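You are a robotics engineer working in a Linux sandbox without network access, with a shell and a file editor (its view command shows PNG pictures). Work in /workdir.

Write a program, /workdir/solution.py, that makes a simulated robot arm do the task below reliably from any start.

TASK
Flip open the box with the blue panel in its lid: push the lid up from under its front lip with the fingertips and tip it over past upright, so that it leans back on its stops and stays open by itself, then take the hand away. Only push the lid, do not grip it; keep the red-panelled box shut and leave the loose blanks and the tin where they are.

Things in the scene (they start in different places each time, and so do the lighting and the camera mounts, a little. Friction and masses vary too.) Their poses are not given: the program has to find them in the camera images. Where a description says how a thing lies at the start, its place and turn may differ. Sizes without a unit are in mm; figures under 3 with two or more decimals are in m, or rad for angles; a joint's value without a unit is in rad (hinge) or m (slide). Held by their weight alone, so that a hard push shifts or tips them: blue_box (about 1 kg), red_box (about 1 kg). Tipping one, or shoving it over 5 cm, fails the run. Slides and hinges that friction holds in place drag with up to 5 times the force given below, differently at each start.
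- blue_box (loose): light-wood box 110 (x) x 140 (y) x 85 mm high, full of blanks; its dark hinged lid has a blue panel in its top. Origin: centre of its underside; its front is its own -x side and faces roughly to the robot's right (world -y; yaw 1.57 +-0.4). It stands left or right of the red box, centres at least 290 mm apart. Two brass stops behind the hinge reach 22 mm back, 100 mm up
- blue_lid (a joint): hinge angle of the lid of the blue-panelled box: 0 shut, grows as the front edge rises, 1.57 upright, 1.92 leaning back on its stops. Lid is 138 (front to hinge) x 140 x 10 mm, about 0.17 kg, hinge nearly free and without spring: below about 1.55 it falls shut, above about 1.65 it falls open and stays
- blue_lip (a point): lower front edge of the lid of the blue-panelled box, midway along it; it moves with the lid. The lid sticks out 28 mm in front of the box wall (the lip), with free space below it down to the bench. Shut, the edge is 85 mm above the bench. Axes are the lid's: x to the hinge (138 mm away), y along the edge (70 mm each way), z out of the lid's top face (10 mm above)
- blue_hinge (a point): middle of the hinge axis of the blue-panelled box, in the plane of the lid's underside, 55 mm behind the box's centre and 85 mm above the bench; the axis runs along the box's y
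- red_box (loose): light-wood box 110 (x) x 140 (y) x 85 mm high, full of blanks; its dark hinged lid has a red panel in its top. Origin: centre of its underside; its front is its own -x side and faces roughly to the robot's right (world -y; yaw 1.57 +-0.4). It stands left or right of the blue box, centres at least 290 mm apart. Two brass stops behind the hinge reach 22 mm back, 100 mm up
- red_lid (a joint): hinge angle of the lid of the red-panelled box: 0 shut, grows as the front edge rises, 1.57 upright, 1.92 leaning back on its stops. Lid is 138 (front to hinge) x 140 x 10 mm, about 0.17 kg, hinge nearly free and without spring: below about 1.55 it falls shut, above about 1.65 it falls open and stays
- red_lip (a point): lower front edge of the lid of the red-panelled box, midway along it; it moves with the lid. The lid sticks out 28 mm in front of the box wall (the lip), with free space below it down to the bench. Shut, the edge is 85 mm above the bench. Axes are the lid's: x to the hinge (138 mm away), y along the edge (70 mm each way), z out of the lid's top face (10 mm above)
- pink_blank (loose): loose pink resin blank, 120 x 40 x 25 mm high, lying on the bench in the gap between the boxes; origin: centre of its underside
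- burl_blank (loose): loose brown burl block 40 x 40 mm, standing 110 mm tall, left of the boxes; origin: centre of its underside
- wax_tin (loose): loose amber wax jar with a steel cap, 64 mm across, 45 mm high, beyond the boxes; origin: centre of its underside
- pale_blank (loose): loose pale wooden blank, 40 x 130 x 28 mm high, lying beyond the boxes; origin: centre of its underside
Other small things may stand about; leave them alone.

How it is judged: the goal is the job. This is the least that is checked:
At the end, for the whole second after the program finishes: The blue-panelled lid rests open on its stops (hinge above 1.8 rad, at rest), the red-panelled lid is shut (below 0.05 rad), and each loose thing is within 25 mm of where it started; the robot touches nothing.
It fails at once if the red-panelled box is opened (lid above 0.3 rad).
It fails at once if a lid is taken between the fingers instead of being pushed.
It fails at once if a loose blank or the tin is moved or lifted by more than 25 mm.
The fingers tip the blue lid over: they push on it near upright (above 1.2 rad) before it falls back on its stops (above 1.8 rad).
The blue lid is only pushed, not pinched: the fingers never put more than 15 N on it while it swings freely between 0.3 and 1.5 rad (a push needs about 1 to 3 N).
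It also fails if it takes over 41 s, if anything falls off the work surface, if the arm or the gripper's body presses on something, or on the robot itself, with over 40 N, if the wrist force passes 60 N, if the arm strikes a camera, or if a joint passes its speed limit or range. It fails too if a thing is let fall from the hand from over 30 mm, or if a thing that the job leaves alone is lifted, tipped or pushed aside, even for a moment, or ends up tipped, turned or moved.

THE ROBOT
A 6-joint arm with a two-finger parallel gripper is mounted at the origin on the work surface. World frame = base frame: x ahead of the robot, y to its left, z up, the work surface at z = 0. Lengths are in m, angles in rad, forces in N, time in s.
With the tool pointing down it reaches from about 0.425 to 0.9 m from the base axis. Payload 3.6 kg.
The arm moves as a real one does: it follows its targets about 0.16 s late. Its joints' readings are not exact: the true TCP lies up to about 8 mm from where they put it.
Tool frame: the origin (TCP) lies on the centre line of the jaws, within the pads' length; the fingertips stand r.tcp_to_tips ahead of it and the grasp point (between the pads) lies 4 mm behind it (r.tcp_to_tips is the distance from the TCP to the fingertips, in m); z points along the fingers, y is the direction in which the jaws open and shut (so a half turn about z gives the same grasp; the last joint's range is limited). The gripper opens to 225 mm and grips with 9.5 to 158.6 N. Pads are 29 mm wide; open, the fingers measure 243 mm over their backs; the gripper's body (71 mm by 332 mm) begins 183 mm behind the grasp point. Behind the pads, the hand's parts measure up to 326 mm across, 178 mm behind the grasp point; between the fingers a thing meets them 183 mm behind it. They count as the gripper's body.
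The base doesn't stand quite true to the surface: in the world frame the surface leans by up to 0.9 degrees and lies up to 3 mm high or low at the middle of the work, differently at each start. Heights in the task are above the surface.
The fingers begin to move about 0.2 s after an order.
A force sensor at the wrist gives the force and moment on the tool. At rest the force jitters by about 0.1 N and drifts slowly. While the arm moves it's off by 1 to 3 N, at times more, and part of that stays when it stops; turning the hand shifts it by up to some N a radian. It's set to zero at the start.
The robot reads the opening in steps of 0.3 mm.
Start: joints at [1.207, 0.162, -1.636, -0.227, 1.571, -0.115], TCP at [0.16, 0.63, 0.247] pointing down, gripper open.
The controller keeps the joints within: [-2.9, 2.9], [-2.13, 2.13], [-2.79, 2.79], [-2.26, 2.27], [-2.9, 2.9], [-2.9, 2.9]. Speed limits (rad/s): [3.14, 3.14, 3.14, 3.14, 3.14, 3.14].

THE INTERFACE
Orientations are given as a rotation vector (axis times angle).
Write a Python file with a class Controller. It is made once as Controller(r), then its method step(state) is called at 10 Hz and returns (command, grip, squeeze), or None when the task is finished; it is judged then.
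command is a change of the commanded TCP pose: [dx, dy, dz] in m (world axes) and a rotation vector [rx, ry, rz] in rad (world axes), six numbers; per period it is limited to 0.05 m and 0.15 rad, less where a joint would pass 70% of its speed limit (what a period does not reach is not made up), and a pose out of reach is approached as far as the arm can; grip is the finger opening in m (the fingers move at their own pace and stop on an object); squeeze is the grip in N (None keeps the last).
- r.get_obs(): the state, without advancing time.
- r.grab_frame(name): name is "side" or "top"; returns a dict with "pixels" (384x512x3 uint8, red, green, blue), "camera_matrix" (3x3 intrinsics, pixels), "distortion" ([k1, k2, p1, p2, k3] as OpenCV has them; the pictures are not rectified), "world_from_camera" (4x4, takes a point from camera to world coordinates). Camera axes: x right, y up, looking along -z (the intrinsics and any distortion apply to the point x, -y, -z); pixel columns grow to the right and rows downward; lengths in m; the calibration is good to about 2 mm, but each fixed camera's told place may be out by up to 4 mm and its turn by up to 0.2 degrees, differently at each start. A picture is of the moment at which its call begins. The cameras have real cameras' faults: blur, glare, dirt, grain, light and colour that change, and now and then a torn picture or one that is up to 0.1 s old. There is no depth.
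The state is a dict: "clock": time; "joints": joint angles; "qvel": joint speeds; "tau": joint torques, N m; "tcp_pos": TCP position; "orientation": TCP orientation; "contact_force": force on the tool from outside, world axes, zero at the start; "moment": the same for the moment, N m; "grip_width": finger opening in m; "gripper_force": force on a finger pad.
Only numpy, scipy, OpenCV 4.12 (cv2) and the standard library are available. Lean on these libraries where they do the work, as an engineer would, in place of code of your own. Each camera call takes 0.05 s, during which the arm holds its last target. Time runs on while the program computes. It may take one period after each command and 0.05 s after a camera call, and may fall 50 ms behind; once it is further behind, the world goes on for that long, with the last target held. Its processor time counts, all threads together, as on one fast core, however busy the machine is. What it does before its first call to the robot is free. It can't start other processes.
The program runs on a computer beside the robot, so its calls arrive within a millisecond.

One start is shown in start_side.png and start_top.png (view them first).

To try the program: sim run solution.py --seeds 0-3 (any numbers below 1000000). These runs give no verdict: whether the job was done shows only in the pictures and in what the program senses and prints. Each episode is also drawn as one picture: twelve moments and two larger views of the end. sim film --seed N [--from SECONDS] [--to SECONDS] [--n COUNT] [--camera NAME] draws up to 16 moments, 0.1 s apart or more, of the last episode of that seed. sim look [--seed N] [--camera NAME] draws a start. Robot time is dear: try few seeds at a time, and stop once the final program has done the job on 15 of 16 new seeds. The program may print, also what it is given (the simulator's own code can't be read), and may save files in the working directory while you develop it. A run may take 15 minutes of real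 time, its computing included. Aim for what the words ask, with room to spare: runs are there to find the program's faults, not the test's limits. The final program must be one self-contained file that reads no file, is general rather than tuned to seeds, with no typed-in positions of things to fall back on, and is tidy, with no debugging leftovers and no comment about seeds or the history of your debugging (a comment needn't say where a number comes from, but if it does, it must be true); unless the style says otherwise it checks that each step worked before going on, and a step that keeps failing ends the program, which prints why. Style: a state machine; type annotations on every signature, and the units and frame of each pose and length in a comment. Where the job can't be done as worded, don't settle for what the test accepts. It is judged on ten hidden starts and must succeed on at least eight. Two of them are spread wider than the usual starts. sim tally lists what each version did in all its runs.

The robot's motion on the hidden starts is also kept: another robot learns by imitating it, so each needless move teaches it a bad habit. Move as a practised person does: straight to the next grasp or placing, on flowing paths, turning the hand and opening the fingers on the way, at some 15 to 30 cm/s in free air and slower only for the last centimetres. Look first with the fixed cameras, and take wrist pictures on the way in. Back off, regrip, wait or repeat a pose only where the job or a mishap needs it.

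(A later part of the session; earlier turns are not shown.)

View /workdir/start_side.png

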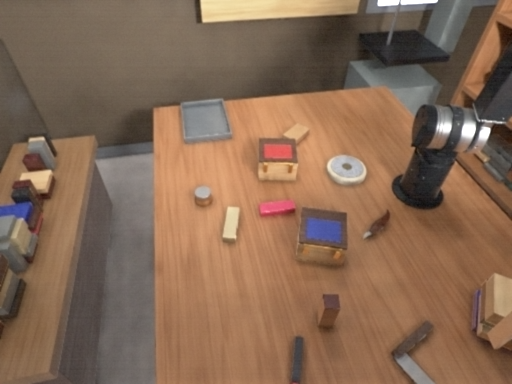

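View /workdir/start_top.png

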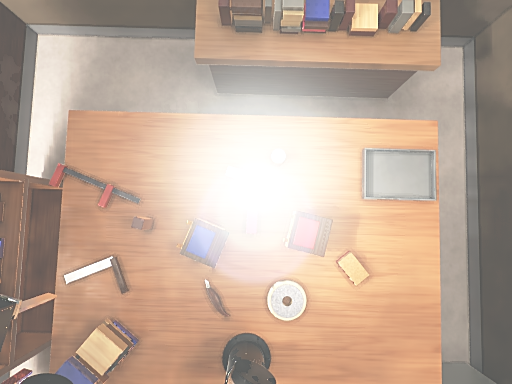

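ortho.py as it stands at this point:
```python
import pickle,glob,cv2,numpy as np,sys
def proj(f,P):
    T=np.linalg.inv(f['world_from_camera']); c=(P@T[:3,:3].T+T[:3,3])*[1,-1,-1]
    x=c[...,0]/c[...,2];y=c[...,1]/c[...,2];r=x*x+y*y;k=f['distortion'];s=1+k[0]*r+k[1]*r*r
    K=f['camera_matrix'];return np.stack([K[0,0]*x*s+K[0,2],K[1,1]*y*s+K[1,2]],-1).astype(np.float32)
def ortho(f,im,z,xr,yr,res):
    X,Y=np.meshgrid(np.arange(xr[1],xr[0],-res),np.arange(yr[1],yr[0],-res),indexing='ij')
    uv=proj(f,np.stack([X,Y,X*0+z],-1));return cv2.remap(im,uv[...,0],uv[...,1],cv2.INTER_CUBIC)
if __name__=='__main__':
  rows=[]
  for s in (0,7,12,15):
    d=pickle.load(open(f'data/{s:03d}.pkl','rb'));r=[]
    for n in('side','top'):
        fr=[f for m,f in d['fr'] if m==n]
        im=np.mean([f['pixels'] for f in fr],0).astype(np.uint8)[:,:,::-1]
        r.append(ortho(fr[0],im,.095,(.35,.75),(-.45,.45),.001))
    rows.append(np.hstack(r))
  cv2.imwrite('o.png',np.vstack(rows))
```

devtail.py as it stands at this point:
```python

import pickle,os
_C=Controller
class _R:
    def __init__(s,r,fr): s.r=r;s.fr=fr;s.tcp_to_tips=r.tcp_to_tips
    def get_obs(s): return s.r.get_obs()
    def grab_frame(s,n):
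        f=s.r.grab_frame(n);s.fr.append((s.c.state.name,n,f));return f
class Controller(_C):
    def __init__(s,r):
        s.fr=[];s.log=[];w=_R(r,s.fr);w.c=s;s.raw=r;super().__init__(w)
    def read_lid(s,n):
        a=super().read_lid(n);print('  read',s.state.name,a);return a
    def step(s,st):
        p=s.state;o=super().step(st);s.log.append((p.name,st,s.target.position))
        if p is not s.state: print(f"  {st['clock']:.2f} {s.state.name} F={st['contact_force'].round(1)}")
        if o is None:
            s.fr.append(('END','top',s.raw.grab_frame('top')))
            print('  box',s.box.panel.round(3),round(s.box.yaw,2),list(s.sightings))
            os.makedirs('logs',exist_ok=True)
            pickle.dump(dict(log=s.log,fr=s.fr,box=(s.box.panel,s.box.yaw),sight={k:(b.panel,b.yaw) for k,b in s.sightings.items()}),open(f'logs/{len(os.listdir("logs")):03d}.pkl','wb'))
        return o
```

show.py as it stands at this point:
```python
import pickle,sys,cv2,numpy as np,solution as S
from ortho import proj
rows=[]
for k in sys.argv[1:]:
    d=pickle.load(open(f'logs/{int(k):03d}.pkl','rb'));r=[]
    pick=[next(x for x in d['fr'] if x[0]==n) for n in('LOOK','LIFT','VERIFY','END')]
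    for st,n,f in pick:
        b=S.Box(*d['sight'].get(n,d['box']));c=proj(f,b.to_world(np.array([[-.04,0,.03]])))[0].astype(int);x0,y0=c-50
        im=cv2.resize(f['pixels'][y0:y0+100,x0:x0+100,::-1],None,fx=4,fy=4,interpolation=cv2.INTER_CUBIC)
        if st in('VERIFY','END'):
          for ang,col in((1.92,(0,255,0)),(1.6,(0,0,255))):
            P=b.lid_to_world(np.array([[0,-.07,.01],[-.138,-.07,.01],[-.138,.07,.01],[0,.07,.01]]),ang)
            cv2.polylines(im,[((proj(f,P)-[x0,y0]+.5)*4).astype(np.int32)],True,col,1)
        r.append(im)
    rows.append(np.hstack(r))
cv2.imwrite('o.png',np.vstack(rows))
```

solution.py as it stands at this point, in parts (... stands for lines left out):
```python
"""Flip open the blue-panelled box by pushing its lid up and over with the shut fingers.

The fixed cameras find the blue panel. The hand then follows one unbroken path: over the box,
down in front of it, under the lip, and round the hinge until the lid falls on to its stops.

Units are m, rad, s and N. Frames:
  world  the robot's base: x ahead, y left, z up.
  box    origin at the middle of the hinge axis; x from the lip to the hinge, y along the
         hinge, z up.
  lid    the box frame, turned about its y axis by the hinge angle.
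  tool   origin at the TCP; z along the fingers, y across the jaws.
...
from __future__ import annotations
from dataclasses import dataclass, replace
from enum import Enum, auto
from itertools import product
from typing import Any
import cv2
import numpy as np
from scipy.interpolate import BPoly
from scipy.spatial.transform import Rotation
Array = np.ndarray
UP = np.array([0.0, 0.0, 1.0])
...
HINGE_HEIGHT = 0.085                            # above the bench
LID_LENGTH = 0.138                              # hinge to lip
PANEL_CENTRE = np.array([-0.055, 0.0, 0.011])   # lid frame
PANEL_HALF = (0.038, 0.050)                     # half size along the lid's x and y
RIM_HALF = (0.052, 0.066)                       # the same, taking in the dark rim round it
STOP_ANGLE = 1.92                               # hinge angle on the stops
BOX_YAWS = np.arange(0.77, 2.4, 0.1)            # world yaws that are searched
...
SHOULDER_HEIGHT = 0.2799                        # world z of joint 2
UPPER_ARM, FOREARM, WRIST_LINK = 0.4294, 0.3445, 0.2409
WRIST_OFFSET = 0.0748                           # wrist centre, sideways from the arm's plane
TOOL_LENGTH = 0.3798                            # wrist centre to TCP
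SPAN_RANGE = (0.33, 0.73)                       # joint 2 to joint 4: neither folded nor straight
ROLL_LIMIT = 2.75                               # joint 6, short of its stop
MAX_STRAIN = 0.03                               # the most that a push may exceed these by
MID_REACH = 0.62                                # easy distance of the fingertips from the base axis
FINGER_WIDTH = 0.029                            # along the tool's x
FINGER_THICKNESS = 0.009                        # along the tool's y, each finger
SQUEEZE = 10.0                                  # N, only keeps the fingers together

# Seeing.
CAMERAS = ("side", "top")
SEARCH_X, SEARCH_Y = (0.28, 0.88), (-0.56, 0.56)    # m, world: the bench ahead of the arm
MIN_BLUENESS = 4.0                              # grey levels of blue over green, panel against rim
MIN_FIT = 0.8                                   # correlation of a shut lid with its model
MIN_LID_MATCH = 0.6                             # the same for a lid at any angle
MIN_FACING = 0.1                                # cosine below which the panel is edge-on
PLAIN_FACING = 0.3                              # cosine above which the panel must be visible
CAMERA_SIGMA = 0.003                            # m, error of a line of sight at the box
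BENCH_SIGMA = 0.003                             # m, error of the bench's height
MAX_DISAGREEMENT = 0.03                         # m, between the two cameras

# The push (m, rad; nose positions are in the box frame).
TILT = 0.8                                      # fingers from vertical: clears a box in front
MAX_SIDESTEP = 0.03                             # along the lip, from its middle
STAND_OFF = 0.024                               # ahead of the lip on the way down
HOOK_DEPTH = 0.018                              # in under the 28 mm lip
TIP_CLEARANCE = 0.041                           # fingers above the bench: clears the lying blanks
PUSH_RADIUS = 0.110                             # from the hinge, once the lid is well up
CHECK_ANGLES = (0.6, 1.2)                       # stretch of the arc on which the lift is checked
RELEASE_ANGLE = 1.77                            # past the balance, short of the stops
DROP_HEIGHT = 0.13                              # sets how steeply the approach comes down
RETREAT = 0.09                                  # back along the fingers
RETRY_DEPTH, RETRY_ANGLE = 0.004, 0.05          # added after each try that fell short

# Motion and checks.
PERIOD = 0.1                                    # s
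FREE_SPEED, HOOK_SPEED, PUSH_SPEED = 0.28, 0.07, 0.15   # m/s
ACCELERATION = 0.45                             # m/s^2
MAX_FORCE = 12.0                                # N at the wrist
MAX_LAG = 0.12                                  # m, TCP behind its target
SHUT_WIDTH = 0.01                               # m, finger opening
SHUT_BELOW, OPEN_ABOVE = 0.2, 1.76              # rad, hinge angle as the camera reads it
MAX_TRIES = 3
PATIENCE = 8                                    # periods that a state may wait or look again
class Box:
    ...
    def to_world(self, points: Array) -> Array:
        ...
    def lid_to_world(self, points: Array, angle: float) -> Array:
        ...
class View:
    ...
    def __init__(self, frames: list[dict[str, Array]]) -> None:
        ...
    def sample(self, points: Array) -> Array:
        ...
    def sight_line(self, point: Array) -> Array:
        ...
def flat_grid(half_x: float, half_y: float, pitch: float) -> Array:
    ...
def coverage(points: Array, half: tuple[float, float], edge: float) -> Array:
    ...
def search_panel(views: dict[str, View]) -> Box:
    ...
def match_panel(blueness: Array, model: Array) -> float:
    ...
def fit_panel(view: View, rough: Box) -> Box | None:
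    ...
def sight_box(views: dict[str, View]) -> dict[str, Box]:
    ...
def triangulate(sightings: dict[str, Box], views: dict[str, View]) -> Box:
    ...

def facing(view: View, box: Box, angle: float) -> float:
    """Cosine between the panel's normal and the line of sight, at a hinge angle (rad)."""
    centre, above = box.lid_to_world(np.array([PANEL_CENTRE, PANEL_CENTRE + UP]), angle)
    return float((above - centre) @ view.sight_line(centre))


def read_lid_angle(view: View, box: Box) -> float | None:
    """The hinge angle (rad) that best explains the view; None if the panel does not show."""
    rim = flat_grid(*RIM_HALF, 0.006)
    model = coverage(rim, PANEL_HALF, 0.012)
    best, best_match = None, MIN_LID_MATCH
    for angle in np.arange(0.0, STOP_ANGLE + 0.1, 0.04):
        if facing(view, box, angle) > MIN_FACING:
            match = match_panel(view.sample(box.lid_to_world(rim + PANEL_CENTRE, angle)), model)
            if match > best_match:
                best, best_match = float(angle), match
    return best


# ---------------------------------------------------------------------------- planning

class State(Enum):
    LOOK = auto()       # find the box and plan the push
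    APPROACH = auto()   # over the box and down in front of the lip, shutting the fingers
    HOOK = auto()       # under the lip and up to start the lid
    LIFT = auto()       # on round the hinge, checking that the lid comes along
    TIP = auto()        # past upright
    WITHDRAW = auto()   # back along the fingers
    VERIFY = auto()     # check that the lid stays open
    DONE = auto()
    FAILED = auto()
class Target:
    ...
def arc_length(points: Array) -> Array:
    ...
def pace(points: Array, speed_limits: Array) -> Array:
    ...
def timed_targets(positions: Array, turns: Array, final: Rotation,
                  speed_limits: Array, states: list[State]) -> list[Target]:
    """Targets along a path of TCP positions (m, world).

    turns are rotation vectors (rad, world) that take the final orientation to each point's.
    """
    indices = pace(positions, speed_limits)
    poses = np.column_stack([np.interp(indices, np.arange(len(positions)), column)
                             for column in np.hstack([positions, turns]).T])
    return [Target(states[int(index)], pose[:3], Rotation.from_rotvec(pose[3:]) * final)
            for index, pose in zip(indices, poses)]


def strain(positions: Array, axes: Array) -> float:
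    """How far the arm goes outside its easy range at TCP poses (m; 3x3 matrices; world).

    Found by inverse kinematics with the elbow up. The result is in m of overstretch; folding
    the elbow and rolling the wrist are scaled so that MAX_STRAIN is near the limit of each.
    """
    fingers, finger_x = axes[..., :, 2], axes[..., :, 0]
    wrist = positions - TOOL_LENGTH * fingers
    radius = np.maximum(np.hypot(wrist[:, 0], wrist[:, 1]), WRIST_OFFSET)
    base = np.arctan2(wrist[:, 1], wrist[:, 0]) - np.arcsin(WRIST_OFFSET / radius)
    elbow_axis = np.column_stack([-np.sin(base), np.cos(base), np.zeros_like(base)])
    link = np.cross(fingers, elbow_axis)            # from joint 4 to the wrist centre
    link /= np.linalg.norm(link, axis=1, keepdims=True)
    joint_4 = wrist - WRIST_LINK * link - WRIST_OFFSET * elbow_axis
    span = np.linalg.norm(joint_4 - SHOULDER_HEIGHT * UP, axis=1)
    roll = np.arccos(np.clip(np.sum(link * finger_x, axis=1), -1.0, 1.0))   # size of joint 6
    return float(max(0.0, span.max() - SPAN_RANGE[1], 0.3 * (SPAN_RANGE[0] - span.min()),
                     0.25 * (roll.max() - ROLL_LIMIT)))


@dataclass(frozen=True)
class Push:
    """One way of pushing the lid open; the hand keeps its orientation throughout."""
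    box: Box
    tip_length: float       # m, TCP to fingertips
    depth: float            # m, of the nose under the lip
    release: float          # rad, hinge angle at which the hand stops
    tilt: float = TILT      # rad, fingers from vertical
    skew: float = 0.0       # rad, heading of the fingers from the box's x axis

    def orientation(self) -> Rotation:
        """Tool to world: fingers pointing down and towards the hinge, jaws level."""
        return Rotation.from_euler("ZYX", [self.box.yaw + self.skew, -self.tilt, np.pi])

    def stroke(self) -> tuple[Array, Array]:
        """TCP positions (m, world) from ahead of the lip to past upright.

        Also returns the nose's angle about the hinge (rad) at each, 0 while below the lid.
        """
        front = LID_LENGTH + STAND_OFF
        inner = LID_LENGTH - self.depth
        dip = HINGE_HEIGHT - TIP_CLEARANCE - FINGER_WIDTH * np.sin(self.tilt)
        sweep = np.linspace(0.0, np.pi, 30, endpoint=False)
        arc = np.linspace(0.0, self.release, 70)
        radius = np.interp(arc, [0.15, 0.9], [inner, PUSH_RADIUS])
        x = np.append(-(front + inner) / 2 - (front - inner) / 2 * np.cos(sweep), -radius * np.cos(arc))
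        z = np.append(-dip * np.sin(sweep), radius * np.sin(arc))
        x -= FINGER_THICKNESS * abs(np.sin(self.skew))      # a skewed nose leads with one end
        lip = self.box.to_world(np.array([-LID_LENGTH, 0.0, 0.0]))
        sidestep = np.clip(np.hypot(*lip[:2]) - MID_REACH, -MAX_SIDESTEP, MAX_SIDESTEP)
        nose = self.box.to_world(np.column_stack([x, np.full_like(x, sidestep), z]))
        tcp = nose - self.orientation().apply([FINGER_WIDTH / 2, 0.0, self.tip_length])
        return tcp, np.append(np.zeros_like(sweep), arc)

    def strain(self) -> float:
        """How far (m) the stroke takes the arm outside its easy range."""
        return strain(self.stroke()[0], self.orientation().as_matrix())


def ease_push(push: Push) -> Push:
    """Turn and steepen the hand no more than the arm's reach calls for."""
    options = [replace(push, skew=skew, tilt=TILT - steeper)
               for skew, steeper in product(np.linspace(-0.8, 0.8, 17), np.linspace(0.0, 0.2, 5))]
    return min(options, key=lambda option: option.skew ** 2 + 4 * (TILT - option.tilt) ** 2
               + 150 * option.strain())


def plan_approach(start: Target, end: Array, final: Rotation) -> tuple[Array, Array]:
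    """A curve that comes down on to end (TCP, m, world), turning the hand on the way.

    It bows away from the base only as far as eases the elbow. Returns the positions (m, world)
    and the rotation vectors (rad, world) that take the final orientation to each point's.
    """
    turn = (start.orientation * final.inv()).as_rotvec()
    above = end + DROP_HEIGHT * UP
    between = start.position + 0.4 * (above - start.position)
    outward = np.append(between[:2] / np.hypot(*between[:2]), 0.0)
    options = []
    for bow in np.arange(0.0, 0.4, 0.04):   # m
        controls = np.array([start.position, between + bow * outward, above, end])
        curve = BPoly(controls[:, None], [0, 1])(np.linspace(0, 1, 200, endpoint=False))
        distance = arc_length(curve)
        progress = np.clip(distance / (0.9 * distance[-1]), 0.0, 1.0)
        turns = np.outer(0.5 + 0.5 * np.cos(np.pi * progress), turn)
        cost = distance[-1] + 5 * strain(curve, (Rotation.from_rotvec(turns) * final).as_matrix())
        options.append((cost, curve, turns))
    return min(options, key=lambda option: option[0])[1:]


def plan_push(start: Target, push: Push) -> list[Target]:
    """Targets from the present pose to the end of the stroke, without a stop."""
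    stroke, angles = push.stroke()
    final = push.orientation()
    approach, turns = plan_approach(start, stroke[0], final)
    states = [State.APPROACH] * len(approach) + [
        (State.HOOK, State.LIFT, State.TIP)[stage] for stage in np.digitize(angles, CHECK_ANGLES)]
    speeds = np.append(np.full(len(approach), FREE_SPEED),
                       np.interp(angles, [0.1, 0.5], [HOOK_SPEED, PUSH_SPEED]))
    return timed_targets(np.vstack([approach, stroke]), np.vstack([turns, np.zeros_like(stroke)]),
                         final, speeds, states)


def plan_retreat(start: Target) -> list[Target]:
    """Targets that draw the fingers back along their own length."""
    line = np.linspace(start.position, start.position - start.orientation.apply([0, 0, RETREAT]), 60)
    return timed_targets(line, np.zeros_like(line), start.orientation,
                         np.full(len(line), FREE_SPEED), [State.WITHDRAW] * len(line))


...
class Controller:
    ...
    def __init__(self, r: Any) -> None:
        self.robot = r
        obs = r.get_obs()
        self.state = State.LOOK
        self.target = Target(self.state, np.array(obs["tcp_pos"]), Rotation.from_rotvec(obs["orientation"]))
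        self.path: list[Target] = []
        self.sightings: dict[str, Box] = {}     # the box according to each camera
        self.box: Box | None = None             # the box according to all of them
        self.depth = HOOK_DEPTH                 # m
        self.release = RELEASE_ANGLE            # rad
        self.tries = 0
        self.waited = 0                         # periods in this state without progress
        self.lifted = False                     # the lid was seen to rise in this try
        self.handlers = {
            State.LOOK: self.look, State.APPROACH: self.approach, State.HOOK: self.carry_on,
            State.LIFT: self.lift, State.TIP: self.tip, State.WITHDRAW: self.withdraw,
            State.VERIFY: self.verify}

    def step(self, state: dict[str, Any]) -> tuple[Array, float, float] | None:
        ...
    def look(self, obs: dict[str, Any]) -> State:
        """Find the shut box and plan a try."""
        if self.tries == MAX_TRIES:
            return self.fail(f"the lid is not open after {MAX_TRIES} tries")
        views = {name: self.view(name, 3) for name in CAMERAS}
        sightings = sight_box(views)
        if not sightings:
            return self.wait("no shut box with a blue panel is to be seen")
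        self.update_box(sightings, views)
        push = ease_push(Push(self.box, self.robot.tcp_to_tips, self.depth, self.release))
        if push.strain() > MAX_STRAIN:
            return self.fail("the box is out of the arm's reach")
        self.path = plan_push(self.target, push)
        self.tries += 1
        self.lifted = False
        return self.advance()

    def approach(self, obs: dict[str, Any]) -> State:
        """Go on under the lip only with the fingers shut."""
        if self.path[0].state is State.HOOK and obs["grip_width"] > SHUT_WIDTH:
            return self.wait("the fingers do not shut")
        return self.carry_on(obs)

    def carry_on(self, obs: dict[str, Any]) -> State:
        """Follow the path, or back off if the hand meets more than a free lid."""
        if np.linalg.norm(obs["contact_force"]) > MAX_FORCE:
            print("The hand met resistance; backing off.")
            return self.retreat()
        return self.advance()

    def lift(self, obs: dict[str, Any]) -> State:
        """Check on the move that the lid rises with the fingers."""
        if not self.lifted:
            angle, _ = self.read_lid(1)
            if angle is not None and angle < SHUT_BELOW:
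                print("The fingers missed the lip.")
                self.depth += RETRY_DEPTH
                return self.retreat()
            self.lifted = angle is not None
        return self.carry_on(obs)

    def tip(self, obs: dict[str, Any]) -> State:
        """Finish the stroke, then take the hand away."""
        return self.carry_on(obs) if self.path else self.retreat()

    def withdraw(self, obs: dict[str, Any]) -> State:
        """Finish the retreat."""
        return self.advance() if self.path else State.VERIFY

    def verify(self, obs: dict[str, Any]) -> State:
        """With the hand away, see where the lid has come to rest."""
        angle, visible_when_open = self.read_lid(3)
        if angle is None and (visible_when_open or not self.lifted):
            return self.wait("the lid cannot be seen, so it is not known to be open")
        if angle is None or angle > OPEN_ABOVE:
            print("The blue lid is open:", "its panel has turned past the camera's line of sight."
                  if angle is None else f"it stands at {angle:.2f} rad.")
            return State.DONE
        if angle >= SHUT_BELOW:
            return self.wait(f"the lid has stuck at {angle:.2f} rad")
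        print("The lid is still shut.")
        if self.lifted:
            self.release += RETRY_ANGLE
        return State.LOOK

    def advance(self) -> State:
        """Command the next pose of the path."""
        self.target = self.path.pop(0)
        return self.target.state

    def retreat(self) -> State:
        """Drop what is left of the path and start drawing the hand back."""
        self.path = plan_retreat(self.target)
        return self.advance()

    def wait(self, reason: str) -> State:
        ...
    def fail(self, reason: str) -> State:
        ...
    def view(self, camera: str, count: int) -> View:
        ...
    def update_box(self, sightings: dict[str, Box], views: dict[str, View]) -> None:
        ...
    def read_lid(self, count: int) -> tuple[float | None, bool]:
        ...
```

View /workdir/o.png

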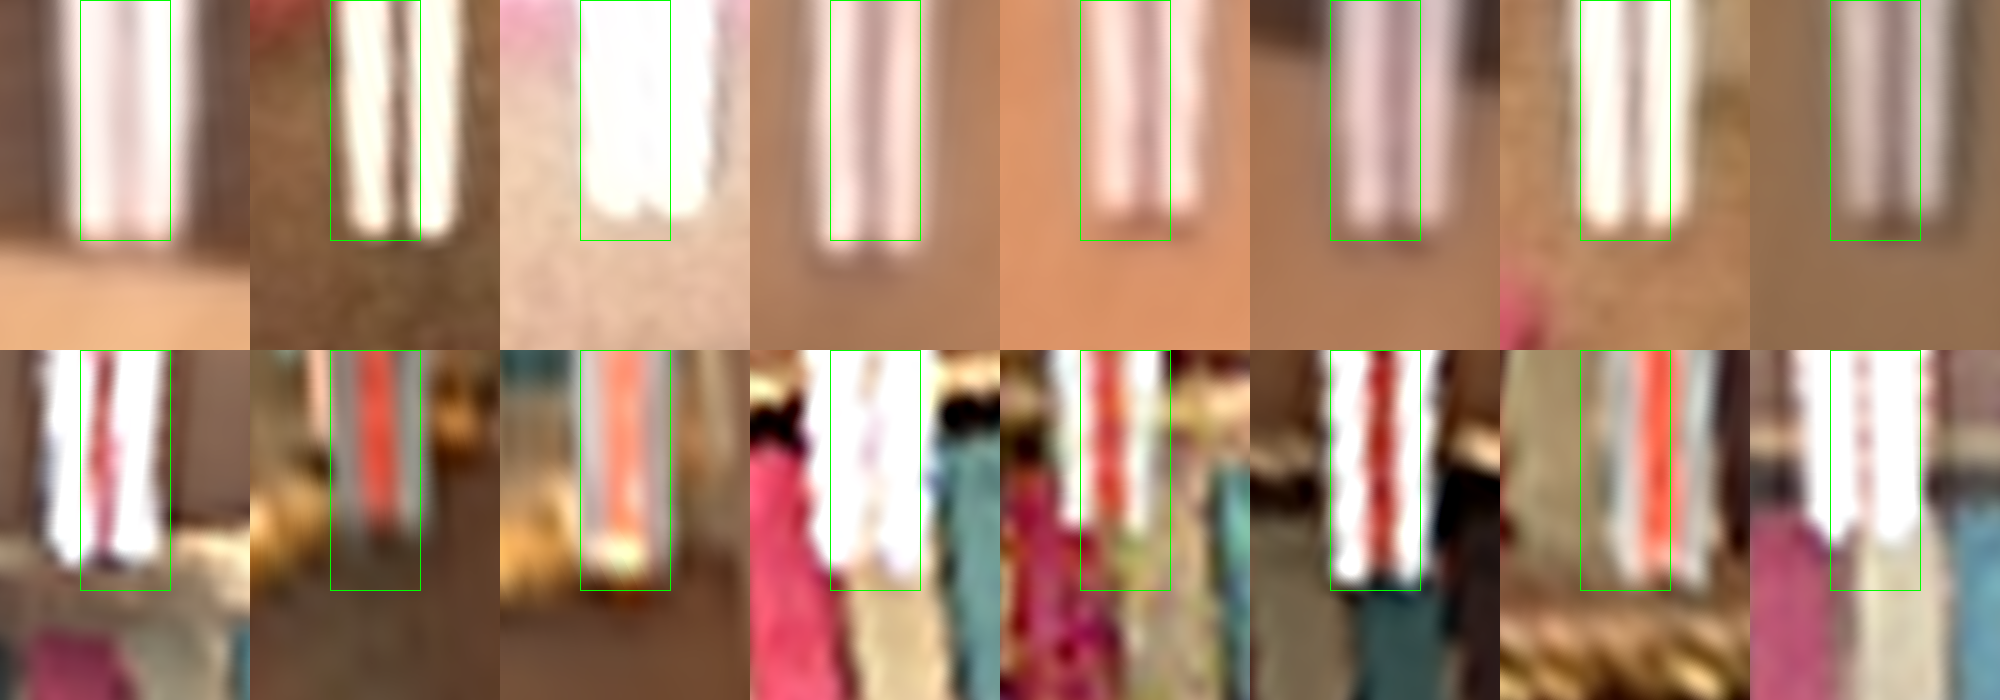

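```bash
cd /workdir; python3 - <<'E'
s=open('solution.py').read()
def rep(a,b):
    global s
    assert s.count(a)==1,a
    s=s.replace(a,b)
def between(a,b,new):
    global s
    i=s.index(a);j=s.index(b,i);s=s[:i]+new+s[j:]
rep('''down in front of it, under the lip, and round the hinge until the lid falls on to its stops.
''','''down in front of it, under the lip, and round the hinge. A stiff hinge can hold the lid well
past upright, so a camera watches the last of the push and ends it just short of the stops.
''')
rep('''SQUEEZE = 10.0 ''','''NOSE_SETBACK = 0.004                            # the nose acts this far behind a sharp corner
SQUEEZE = 10.0 ''')
rep('''MIN_FACING = 0.1                                # cosine below which the panel is edge-on
''','''EDGE_ON = 0.05                                  # cosine below which the panel is not looked for
MIN_FACING = 0.17                               # cosine below which its angle is not trusted
''')
between('CHECK_ANGLES =','DROP_HEIGHT','''CHECK_ANGLES = (0.6, 1.2)                       # stretch of the arc on which the lift is checked
UPRIGHT = 1.55                                  # from here on the camera guides the push
RELEASE_ANGLE = 1.90                            # hinge angle at which the hand stops
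BLIND_LEAD = 0.03                               # lid ahead of nose, assumed until it is measured
MAX_LEAD = 0.12                                 # the most that is believed, either way
''')
rep('RETRY_DEPTH, RETRY_ANGLE = 0.004, 0.05          # added after each try that fell short','RETRY_DEPTH = 0.005                             # added to the hook after a miss')
rep('FREE_SPEED, HOOK_SPEED, PUSH_SPEED = 0.28, 0.07, 0.15   # m/s','FREE_SPEED, HOOK_SPEED = 0.28, 0.07             # m/s\nPUSH_SPEED, TIP_SPEED = 0.15, 0.10              # m/s')
rep('0.2, 1.76   ','0.2, 1.86   ')
between('def read_lid_angle','# ------','''def read_lid_angle(view: View, box: Box) -> float | None:
    """The hinge angle (rad) that best explains the view; None if the panel does not show."""
    rim = flat_grid(*RIM_HALF, 0.005)
    model = coverage(rim, PANEL_HALF, 0.012)

    def match(angle: float) -> float:
        if facing(view, box, angle) < EDGE_ON:
            return 0.0
        return match_panel(view.sample(box.lid_to_world(rim + PANEL_CENTRE, angle)), model)

    rough = max(np.arange(0.0, STOP_ANGLE + 0.1, 0.08), key=match)
    best = float(max(rough + np.linspace(-0.06, 0.06, 13), key=match))
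    return best if match(best) > MIN_LID_MATCH and facing(view, box, best) > MIN_FACING else None


''')
rep('''    LIFT = auto()       # on round the hinge, checking that the lid comes along
    TIP = auto()        # past upright
''','''    LIFT = auto()       # on round the hinge, checking that the lid comes along
    RAISE = auto()      # on to upright
    TIP = auto()        # over to the stops, guided by the camera
''')
between('def pace','    gaps =','''def pace(points: Array, speed_limits: Array, end_speed: float) -> Array:
    """Fractional indices into a polyline (m), one a period, starting from rest (speeds in m/s)."""
    distance = arc_length(points)
    limits = np.concatenate([[0.0], speed_limits[1:-1], [end_speed]])
''')
rep('''                  speed_limits: Array, states: list[State]) -> list[Target]:
    """Targets along a path of TCP positions (m, world).
''','''                  speed_limits: Array, end_speed: float, states: list[State]) -> list[Target]:
    """Targets along a path of TCP positions (m, world), with speeds in m/s.
''')
rep('pace(positions, speed_limits)','pace(positions, speed_limits, end_speed)')
rep("    release: float          # rad, hinge angle at which the hand stops\n","")
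between('    def stroke','def ease_push','''    def tcp(self, x: Array, z: Array) -> Array:
        """TCP positions (m, world) that put the nose at x and z (m, box frame)."""
        lip = self.box.to_world(np.array([-LID_LENGTH, 0.0, 0.0]))
        sidestep = np.clip(np.hypot(*lip[:2]) - MID_REACH, -MAX_SIDESTEP, MAX_SIDESTEP)
        ahead = FINGER_THICKNESS * abs(np.sin(self.skew)) - NOSE_SETBACK    # skewed, one end leads
        corner = self.box.to_world(np.stack([x - ahead, np.full_like(x, sidestep), z], axis=-1))
        return corner - self.orientation().apply([FINGER_WIDTH / 2, 0.0, self.tip_length])

    def tcp_on_arc(self, angle: Array | float) -> Array:
        """TCP positions (m, world) that put the nose at angles (rad) about the hinge."""
        radius = np.interp(angle, [0.15, 0.9], [LID_LENGTH - self.depth, PUSH_RADIUS])
        return self.tcp(-radius * np.cos(angle), radius * np.sin(angle))

    def nose_angle(self, tcp: Array) -> float:
        """The nose's angle (rad) about the hinge at a TCP position (m, world)."""
        nose = Rotation.from_euler("z", -self.box.yaw).apply(tcp - self.tcp(np.array(0.0), np.array(0.0)))
        return float(np.arctan2(nose[2], -nose[0]))

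    def stroke(self, end: float) -> tuple[Array, Array]:
        """TCP positions (m, world) from ahead of the lip, under it and round to the angle end (rad).

        Also returns the nose's angle about the hinge (rad) at each, 0 while below the lid.
        """
        dip = HINGE_HEIGHT - TIP_CLEARANCE - FINGER_WIDTH * np.sin(self.tilt)
        sweep = np.linspace(0.0, np.pi, 30, endpoint=False)
        inward = (STAND_OFF + self.depth) * (1 - np.cos(sweep)) / 2
        hook = self.tcp(inward - LID_LENGTH - STAND_OFF, -dip * np.sin(sweep))
        arc = np.linspace(0.0, end, 70)
        return np.vstack([hook, self.tcp_on_arc(arc)]), np.append(np.zeros_like(sweep), arc)

    def strain(self) -> float:
        """How far (m) the whole stroke takes the arm outside its easy range."""
        return strain(self.stroke(RELEASE_ANGLE)[0], self.orientation().as_matrix())


''')
rep('''to the end of the stroke, without a stop."""
    stroke, angles = push.stroke()''','''until the lid is upright, without a stop."""
    stroke, angles = push.stroke(UPRIGHT)''')
rep('State.LIFT, State.TIP)[stage]','State.LIFT, State.RAISE)[stage]')
rep('final, speeds, states)','final, speeds, TIP_SPEED, states)')
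between('def plan_retreat','# ------','''def plan_line(start: Target, end: Array, speed: float, end_speed: float, state: State) -> list[Target]:
    """Targets on a straight line to end (TCP, m, world), with speeds in m/s."""
    line = np.linspace(start.position, end, 60)
    return timed_targets(line, np.zeros_like(line), start.orientation,
                         np.full(len(line), speed), end_speed, [state] * len(line))


''')
rep('''        self.depth = HOOK_DEPTH                 # m
        self.release = RELEASE_ANGLE            # rad
''','''        self.push: Push | None = None
        self.depth = HOOK_DEPTH                 # m
        self.leads: list[float] = []            # rad, readings of the lid's angle less the nose's
''')
rep('''State.LIFT: self.lift, State.TIP: self.tip, State.WITHDRAW: self.withdraw,
            State.VERIFY: self.verify}''','''State.LIFT: self.lift, State.RAISE: self.carry_on, State.TIP: self.tip,
            State.WITHDRAW: self.withdraw, State.VERIFY: self.verify}''')
rep('''        if self.tries == MAX_TRIES:
            return self.fail(f"the lid is not open after {MAX_TRIES} tries")
        views''','        views')
between('        push = ease_push(Push(self.box','    def approach','''        self.push = ease_push(Push(self.box, self.robot.tcp_to_tips, self.depth))
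        if self.push.strain() > MAX_STRAIN:
            return self.fail("the box is out of the arm's reach")
        self.lifted = False
        return self.start_try(plan_push(self.target, self.push))

''')
between('    def carry_on','    def lift','''    def carry_on(self, obs: dict[str, Any]) -> State:
        """Follow the path, which ends with the lid upright, unless the hand is blocked."""
        if self.blocked(obs):
            return self.retreat()
        following = self.advance()
        return following if self.path else State.TIP

''')
between('    def tip','    def withdraw','''    def tip(self, obs: dict[str, Any]) -> State:
        """Push on round the hinge until the lid, as the camera reads it, is all but on its stops."""
        angle, _ = self.read_lid(1)
        if angle is not None:
            self.leads.append(angle - self.push.nose_angle(obs["tcp_pos"]))
        lead = np.clip(np.median(self.leads[-3:] or [BLIND_LEAD]), -MAX_LEAD, MAX_LEAD)
        swing = self.push.nose_angle(self.target.position)
        remaining = RELEASE_ANGLE - lead - swing
        if self.blocked(obs) or remaining < 0.01:
            return self.retreat()
        swing += min(remaining, TIP_SPEED * PERIOD / PUSH_RADIUS)
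        self.target = Target(State.TIP, self.push.tcp_on_arc(swing), self.target.orientation)
        return State.TIP

''')
between('        if angle >= SHUT_BELOW:','    def advance','''        if self.tries == MAX_TRIES:
            return self.fail(f"the lid is at {angle:.2f} rad after {MAX_TRIES} tries")
        if angle < SHUT_BELOW:
            print("The lid is still shut; trying again.")
            return State.LOOK
        if angle < UPRIGHT:
            return self.wait(f"the lid hangs at {angle:.2f} rad")
        print(f"The lid has stuck at {angle:.2f} rad; pushing it further.")
        behind_lid = self.push.tcp_on_arc(angle - 2 * MAX_LEAD)
        return self.start_try(plan_line(self.target, behind_lid, PUSH_SPEED, TIP_SPEED, State.RAISE))

    def start_try(self, path: list[Target]) -> State:
        """Set off on a path that leads to the lid."""
        self.path, self.leads = path, []
        self.tries += 1
        return self.advance()

    def blocked(self, obs: dict[str, Any]) -> bool:
        """Whether the hand meets more than a free lid."""
        force = float(np.linalg.norm(obs["contact_force"]))     # N
        if force > MAX_FORCE:
            print(f"The hand met {force:.0f} N in {self.state.name}; backing off.")
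        return force > MAX_FORCE

''')
rep('''        self.path = plan_retreat(self.target)
''','''        clear = self.target.position - self.target.orientation.apply([0.0, 0.0, RETREAT])
        self.path = plan_line(self.target, clear, FREE_SPEED, 0.0, State.WITHDRAW)
''')
open('solution.py','w').write(s)
E
sed -n '/def tip/,/def withdraw/p' solution.py
```

```text
    def tip(self, obs: dict[str, Any]) -> State:
        """Push on round the hinge until the lid, as the camera reads it, is all but on its stops."""
        angle, _ = self.read_lid(1)
        if angle is not None:
            self.leads.append(angle - self.push.nose_angle(obs["tcp_pos"]))
        lead = np.clip(np.median(self.leads[-3:] or [BLIND_LEAD]), -MAX_LEAD, MAX_LEAD)
        swing = self.push.nose_angle(self.target.position)
        remaining = RELEASE_ANGLE - lead - swing
        if self.blocked(obs) or remaining < 0.01:
            return self.retreat()
        swing += min(remaining, TIP_SPEED * PERIOD / PUSH_RADIUS)
        self.target = Target(State.TIP, self.push.tcp_on_arc(swing), self.target.orientation)
        return State.TIP

    def withdraw(self, obs: dict[str, Any]) -> State:
```

```bash
cd /workdir; python3 - <<'E'
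s=open('solution.py').read()
def rep(a,b):
    global s
    assert s.count(a)==1,a
    s=s.replace(a,b)
rep('''        behind_lid = self.push.tcp_on_arc(angle - 2 * MAX_LEAD)
        return self.start_try(plan_line(self.target, behind_lid, PUSH_SPEED, TIP_SPEED, State.RAISE))
''','''        further = self.push.tcp_on_arc(self.reached + RELEASE_ANGLE - angle)
        return self.start_try(plan_line(self.target, further, TIP_SPEED, State.NUDGE))

    def nudge(self, obs: dict[str, Any]) -> State:
        """Push a stuck lid the rest of the way, then take the hand away again."""
        return self.advance() if self.path and not self.blocked(obs) else self.retreat()
''')
rep('''    DONE = auto()''','''    NUDGE = auto()      # only if the lid has stuck short of its stops
    DONE = auto()''')
rep('State.VERIFY: self.verify}','State.VERIFY: self.verify, State.NUDGE: self.nudge}')
rep('speed: float, end_speed: float, state: State) -> list[Target]:\n    """Targets on a straight line to end (TCP, m, world), with speeds in m/s."""','speed: float, state: State) -> list[Target]:\n    """Targets on a straight line that stops at end (TCP, m, world); speed is in m/s."""')
rep('speed), end_speed, [state]','speed), 0.0, [state]')
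rep('clear, FREE_SPEED, 0.0, State','clear, FREE_SPEED, State')
rep('''        clear = self.target''','''        self.reached = self.push.nose_angle(self.target.position)
        clear = self.target''')
rep('''        self.tries = 0
''','''        self.reached = 0.0                      # rad, the nose's angle when it last drew back
        self.tries = 0
''')
rep('MAX_LEAD = 0.12','MAX_LEAD = 0.15')
open('solution.py','w').write(s)
t=open('devtail.py').read()
t=t.replace("print('  read',s.state.name,a)","s.rd.append((s.state.name[0],a[0] and round(a[0],2)))").replace("s.fr=[];","s.fr=[];s.rd=[];").replace("print('  box',","print('  ',s.rd,np.round(s.leads,3),'reached %.2f skew %.1f'%(s.reached,s.push.skew));print('  box',")
t=t.replace("""print(f"  {st['clock']:.2f} {s.state.name} F={st['contact_force'].round(1)}")""","""print(f"{st['clock']:.2f} {s.state.name}",end='; ')""")
open('devtail.py','w').write(t)
E
cat solution.py devtail.py > dev.py; sim run dev.py --seeds 16-18; sim run dev.py --seeds 3-4
```

```text
seed 16: ran (10.65 s, 0.1 s of it while the program computed)
  peaks (forces smoothed over 0.04 s; joint_speed as a share of its limit): {'wrist_N': 3.21, 'joint_speed': 0.32}
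  printed:
    0.00 APPROACH; 4.80 HOOK; 6.50 LIFT; 7.05 RAISE; 7.25 TIP; 8.10 WITHDRAW; 9.05 VERIFY; The blue lid is open: it stands at 1.88 rad.
    9.15 DONE;    [('L', 0.33), ('T', 1.36), ('T', 1.48), ('T', 1.56), ('T', 1.65), ('T', 1.73), ('T', 1.82), ('V', 1.88)] [-0.03  -0.057 -0.072 -0.072 -0.082 -0.08 ] reached 1.97 skew 0.0
      box [ 0.609 -0.221  0.097] 1.45 ['side', 'top']
seed 17: ran (9.07 s, 0.07 s of it while the program computed)
  peaks (forces smoothed over 0.04 s; joint_speed as a share of its limit): {'wrist_N': 3.23, 'joint_speed': 0.36}
  printed:
    0.00 APPROACH; 3.37 HOOK; 5.07 LIFT; 5.62 RAISE; 5.82 TIP; 6.52 WITHDRAW; 7.47 VERIFY; The blue lid is open: its panel has turned past the camera's line of sight.
    7.57 DONE;    [('L', 0.74), ('T', 1.41), ('T', 1.55), ('T', 1.64), ('T', 1.72), ('T', 1.83), ('V', None)] [0.021 0.013 0.011 0.001 0.022] reached 1.89 skew 0.1
      box [0.536 0.252 0.098] 1.47 ['side', 'top']
seed 18: ran (10.36 s, 0.06 s of it while the program computed)
  peaks (forces smoothed over 0.04 s; joint_speed as a share of its limit): {'wrist_N': 3.16, 'joint_speed': 0.36}
  printed:
    0.00 APPROACH; 4.66 HOOK; 6.36 LIFT; 6.91 RAISE; 7.11 TIP; 7.81 WITHDRAW; 8.76 VERIFY; The blue lid is open: it stands at 1.88 rad.
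    8.86 DONE;    [('L', 0.36), ('T', 1.4), ('T', 1.54), ('T', 1.62), ('T', 1.71), ('T', 1.8), ('V', 1.88)] [ 0.012  0.005 -0.012 -0.011 -0.011] reached 1.91 skew 0.0
      box [ 0.598 -0.235  0.095] 1.23 ['side', 'top']
seed 16 drawn, picture: /workdir/pics/film_29_16.png
seed 17 drawn, picture: /workdir/pics/film_29_17.png
seed 18 drawn, picture: /workdir/pics/film_29_18.png
3 run
seed 3: ran (10.92 s, 0.07 s of it while the program computed)
  peaks (forces smoothed over 0.04 s; joint_speed as a share of its limit): {'wrist_N': 3.39, 'joint_speed': 0.34}
  printed:
    0.00 APPROACH; 5.08 HOOK; 6.78 LIFT; 7.33 RAISE; 7.53 TIP; 8.38 WITHDRAW; 9.32 VERIFY; The blue lid is open: it stands at 1.91 rad.
    9.43 DONE;    [('L', 0.42), ('T', 1.37), ('T', 1.51), ('T', 1.57), ('T', 1.67), ('T', 1.74), ('T', 1.84), ('V', 1.91)] [-0.032 -0.039 -0.068 -0.054 -0.073 -0.06 ] reached 1.97 skew -0.1
      box [ 0.602 -0.293  0.095] 1.63 ['side', 'top']
seed 4: ran (9.15 s)
  peaks (forces smoothed over 0.04 s; joint_speed as a share of its limit): {'wrist_N': 3.63, 'joint_speed': 0.32}
  printed:
    0.00 APPROACH; 3.30 HOOK; 5.00 LIFT; 5.55 RAISE; 5.75 TIP; 6.60 WITHDRAW; 7.55 VERIFY; The blue lid is open: its panel has turned past the camera's line of sight.
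    7.65 DONE;    [('L', 0.61), ('T', 1.38), ('T', 1.52), ('T', 1.61), ('T', 1.68), ('T', 1.77), ('T', None), ('V', None)] [-0.01  -0.015 -0.02  -0.04  -0.041] reached 1.94 skew 0.3
      box [0.619 0.271 0.096] 1.24 ['side', 'top']
seed 3 drawn, picture: /workdir/pics/film_31_3.png
seed 4 drawn, picture: /workdir/pics/film_31_4.png
2 run
```

```bash
cd /workdir; cat > topchk.py <<'E'
import pickle,sys,cv2,numpy as np,solution as S
from ortho import proj
r=[]
for k in sys.argv[1:]:
    d=pickle.load(open(f'logs/{int(k):03d}.pkl','rb'));f=d['fr'][-1][2];b=S.Box(*d['sight'].get('top',d['box']))
    X,Y=np.meshgrid(np.arange(-.03,.09,.0004),np.arange(-.09,.09,.0004));z=.128
    uv=proj(f,b.to_world(np.stack([X,Y,X*0+z],-1)));im=cv2.remap(f['pixels'][:,:,::-1].copy(),uv[...,0],uv[...,1],cv2.INTER_CUBIC)
    for ang,col,ys in((1.92,(0,255,0),(20,200)),(1.86,(0,0,255),(250,430))):
      for t in(0,.01):
        x=int((-.138*np.cos(ang)+t*np.sin(ang)+.03)/.0004);cv2.line(im,(x,ys[0]),(x,ys[1]),col,1)
    cv2.putText(im,f"{k} {b.panel[1]:.2f}",(5,15),0,.5,(255,0,0),2);r.append(im)
while len(r)%6:r.append(r[0]*0)
cv2.imwrite('o.png',np.vstack([np.hstack(r[i:i+6]) for i in range(0,len(r),6)]))
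E
python3 topchk.py 5 8 9 10 11 12
```

View /workdir/o.png

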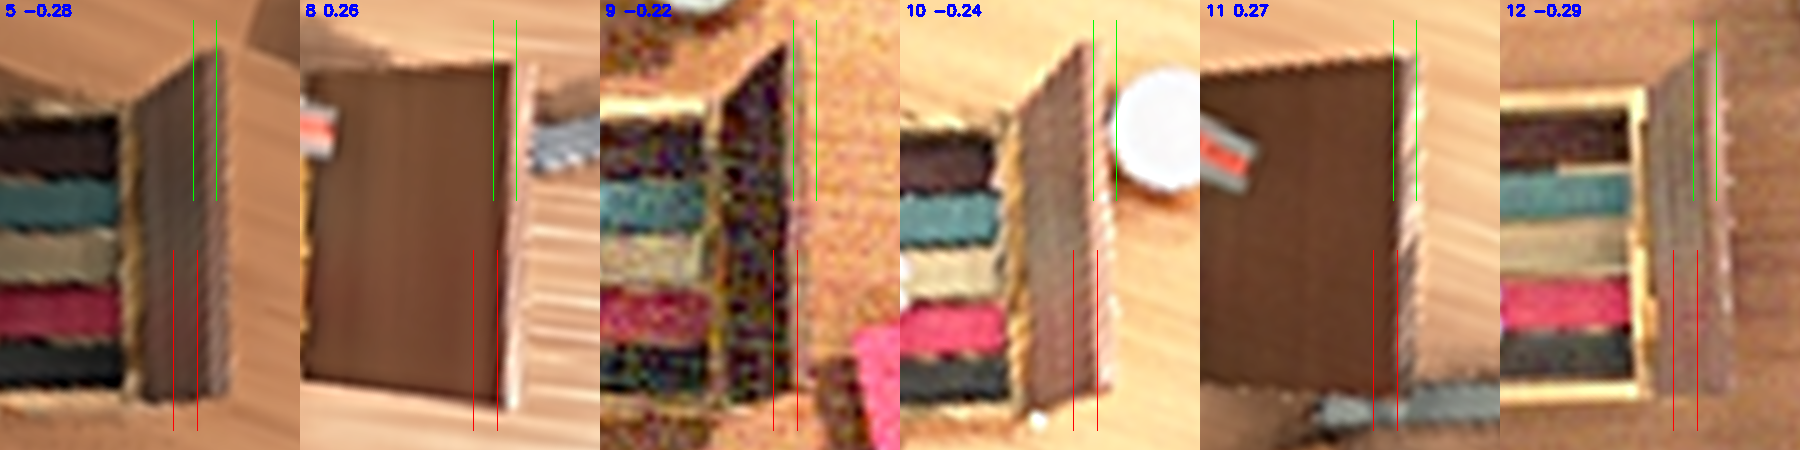

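```bash
cd /workdir; python3 - <<'E'
s=open('solution.py').read()
def rep(a,b):
    global s
    assert s.count(a)==1,a
    s=s.replace(a,b)
rep('RELEASE_ANGLE = 1.90                            # hinge angle at which the hand stops','RELEASE_ANGLE = STOP_ANGLE + 0.03               # aimed for; the lagging arm turns back just short')
rep('''stiff hinge can hold the lid well
past upright, so a camera watches the last of the push and ends it just short of the stops.''','''stiff hinge can hold the lid well
past upright, so a camera watches the last of the push and ends it as the lid meets its stops.''')
rep('is all but on its stops','meets its stops')
rep('BLIND_LEAD = 0.03 ','BLIND_LEAD = 0.05 ')
rep('0.2, 1.86 ','0.2, 1.87 ')
open('solution.py','w').write(s)
E
cat solution.py devtail.py > dev.py; sim run dev.py --seeds 16-18 | grep -v drawn
sed -e 's/^HOOK_DEPTH = 0.018/HOOK_DEPTH = -0.006/; s/^RETRY_DEPTH = 0.005/RETRY_DEPTH = 0.024/' dev.py > dev_miss.py; sim run dev_miss.py --seeds 4-5
sed -e 's/remaining = RELEASE_ANGLE - lead/remaining = 1.76 - lead/' dev.py > dev_short.py; sim run dev_short.py --seeds 16;  python3 topchk.py 13 14 15 16 17 18
```

View /workdir/o.png

```text
seed 16: ran (10.8 s, 0.1 s of it while the program computed)
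  peaks (forces smoothed over 0.04 s; joint_speed as a share of its limit): {'wrist_N': 3.21, 'joint_speed': 0.32}
  printed:
    0.00 APPROACH; 4.80 HOOK; 6.50 LIFT; 7.05 RAISE; 7.25 TIP; 8.25 WITHDRAW; 9.20 VERIFY; The blue lid is open: it stands at 1.94 rad.
    9.30 DONE;    [('L', 0.33), ('T', 1.36), ('T', 1.48), ('T', 1.56), ('T', 1.65), ('T', 1.73), ('T', 1.82), ('T', 1.91), ('V', 1.94)] [-0.03  -0.057 -0.072 -0.072 -0.082 -0.082 -0.079] reached 2.03 skew 0.0
      box [ 0.609 -0.221  0.097] 1.45 ['side', 'top']
seed 17: ran (9.22 s, 0.07 s of it while the program computed)
  peaks (forces smoothed over 0.04 s; joint_speed as a share of its limit): {'wrist_N': 3.09, 'joint_speed': 0.36}
  printed:
    0.00 APPROACH; 3.37 HOOK; 5.07 LIFT; 5.62 RAISE; 5.82 TIP; 6.67 WITHDRAW; 7.62 VERIFY; The blue lid is open: its panel has turned past the camera's line of sight.
    7.72 DONE;    [('L', 0.74), ('T', 1.41), ('T', 1.55), ('T', 1.64), ('T', 1.72), ('T', 1.83), ('T', None), ('V', None)] [0.021 0.013 0.011 0.001 0.02 ] reached 1.94 skew 0.1
      box [0.536 0.252 0.098] 1.47 ['side', 'top']
seed 18: ran (10.58 s, 0.13 s of it while the program computed)
  peaks (forces smoothed over 0.04 s; joint_speed as a share of its limit): {'wrist_N': 3.15, 'joint_speed': 0.36}
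  printed:
    0.00 APPROACH; 4.73 HOOK; 6.43 LIFT; 6.98 RAISE; 7.18 TIP; 8.03 WITHDRAW; 8.98 VERIFY; The blue lid is open: it stands at 1.93 rad.
    9.08 DONE;    [('L', 1.05), ('T', 1.4), ('T', 1.54), ('T', 1.62), ('T', 1.71), ('T', 1.8), ('T', 1.88), ('V', 1.93)] [ 0.012  0.005 -0.012 -0.011 -0.012 -0.019] reached 1.96 skew 0.0
      box [ 0.598 -0.235  0.095] 1.23 ['side', 'top']
3 run
seed 4: ran (13.62 s, 0.17 s of it while the program computed)
  peaks (forces smoothed over 0.04 s; joint_speed as a share of its limit): {'wrist_N': 3.6, 'joint_speed': 0.33}
  printed:
    0.00 APPROACH; 3.37 HOOK; 4.97 LIFT; The fingers missed the lip.
    5.07 WITHDRAW; 6.02 VERIFY; The lid is still shut; trying again.
    6.12 LOOK; 6.37 APPROACH; 7.78 HOOK; 9.47 LIFT; 10.03 RAISE; 10.22 TIP; 11.07 WITHDRAW; 12.03 VERIFY; The blue lid is open: its panel has turned past the camera's line of sight.
    12.12 DONE;    [('L', 0.01), ('V', 0.01), ('L', 0.68), ('T', 1.39), ('T', 1.53), ('T', 1.62), ('T', 1.7), ('T', 1.78), ('T', None), ('V', None)] [-0.004 -0.006 -0.01  -0.02  -0.031] reached 1.97 skew 0.3
      box [0.618 0.271 0.096] 1.24 ['side', 'top']
seed 5: ran (15.37 s, 0.23 s of it while the program computed)
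  peaks (forces smoothed over 0.04 s; joint_speed as a share of its limit): {'wrist_N': 4.53, 'joint_speed': 0.33}
  printed:
    0.00 APPROACH; 5.21 HOOK; 6.81 LIFT; The fingers missed the lip.
    6.91 WITHDRAW; 7.86 VERIFY; The lid is still shut; trying again.
    7.96 LOOK; 8.21 APPROACH; 9.53 HOOK; 11.22 LIFT; 11.78 RAISE; 11.97 TIP; 12.82 WITHDRAW; 13.78 VERIFY; The blue lid is open: it stands at 1.92 rad.
    13.88 DONE;    [('L', 0.02), ('V', 0.0), ('L', 1.22), ('T', 1.42), ('T', 1.55), ('T', 1.59), ('T', 1.7), ('T', 1.81), ('T', 1.92), ('V', 1.92)] [ 0.021  0.003 -0.047 -0.024 -0.003  0.019] reached 1.97 skew 0.0
      box [ 0.546 -0.343  0.094] 1.4 ['side', 'top']
seed 4 drawn, picture: /workdir/pics/film_36_4.png
seed 5 drawn, picture: /workdir/pics/film_36_5.png
2 run
seed 16: ran (13.05 s, 0.1 s of it while the program computed)
  peaks (forces smoothed over 0.04 s; joint_speed as a share of its limit): {'wrist_N': 3.21, 'joint_speed': 0.32}
  printed:
    0.00 APPROACH; 4.80 HOOK; 6.50 LIFT; 7.05 RAISE; 7.25 TIP; 7.95 WITHDRAW; 8.90 VERIFY; The lid has stuck at 1.75 rad; pushing it further.
    9.00 NUDGE; 10.55 WITHDRAW; 11.45 VERIFY; The blue lid is open: it stands at 1.94 rad.
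    11.55 DONE;    [('L', 0.33), ('T', 1.36), ('T', 1.48), ('T', 1.56), ('T', 1.65), ('T', 1.73), ('V', 1.75), ('V', 1.94)] [] reached 2.03 skew 0.0
      box [ 0.609 -0.221  0.097] 1.45 ['side', 'top']
seed 16 drawn, picture: /workdir/pics/film_37_16.png
1 run
```

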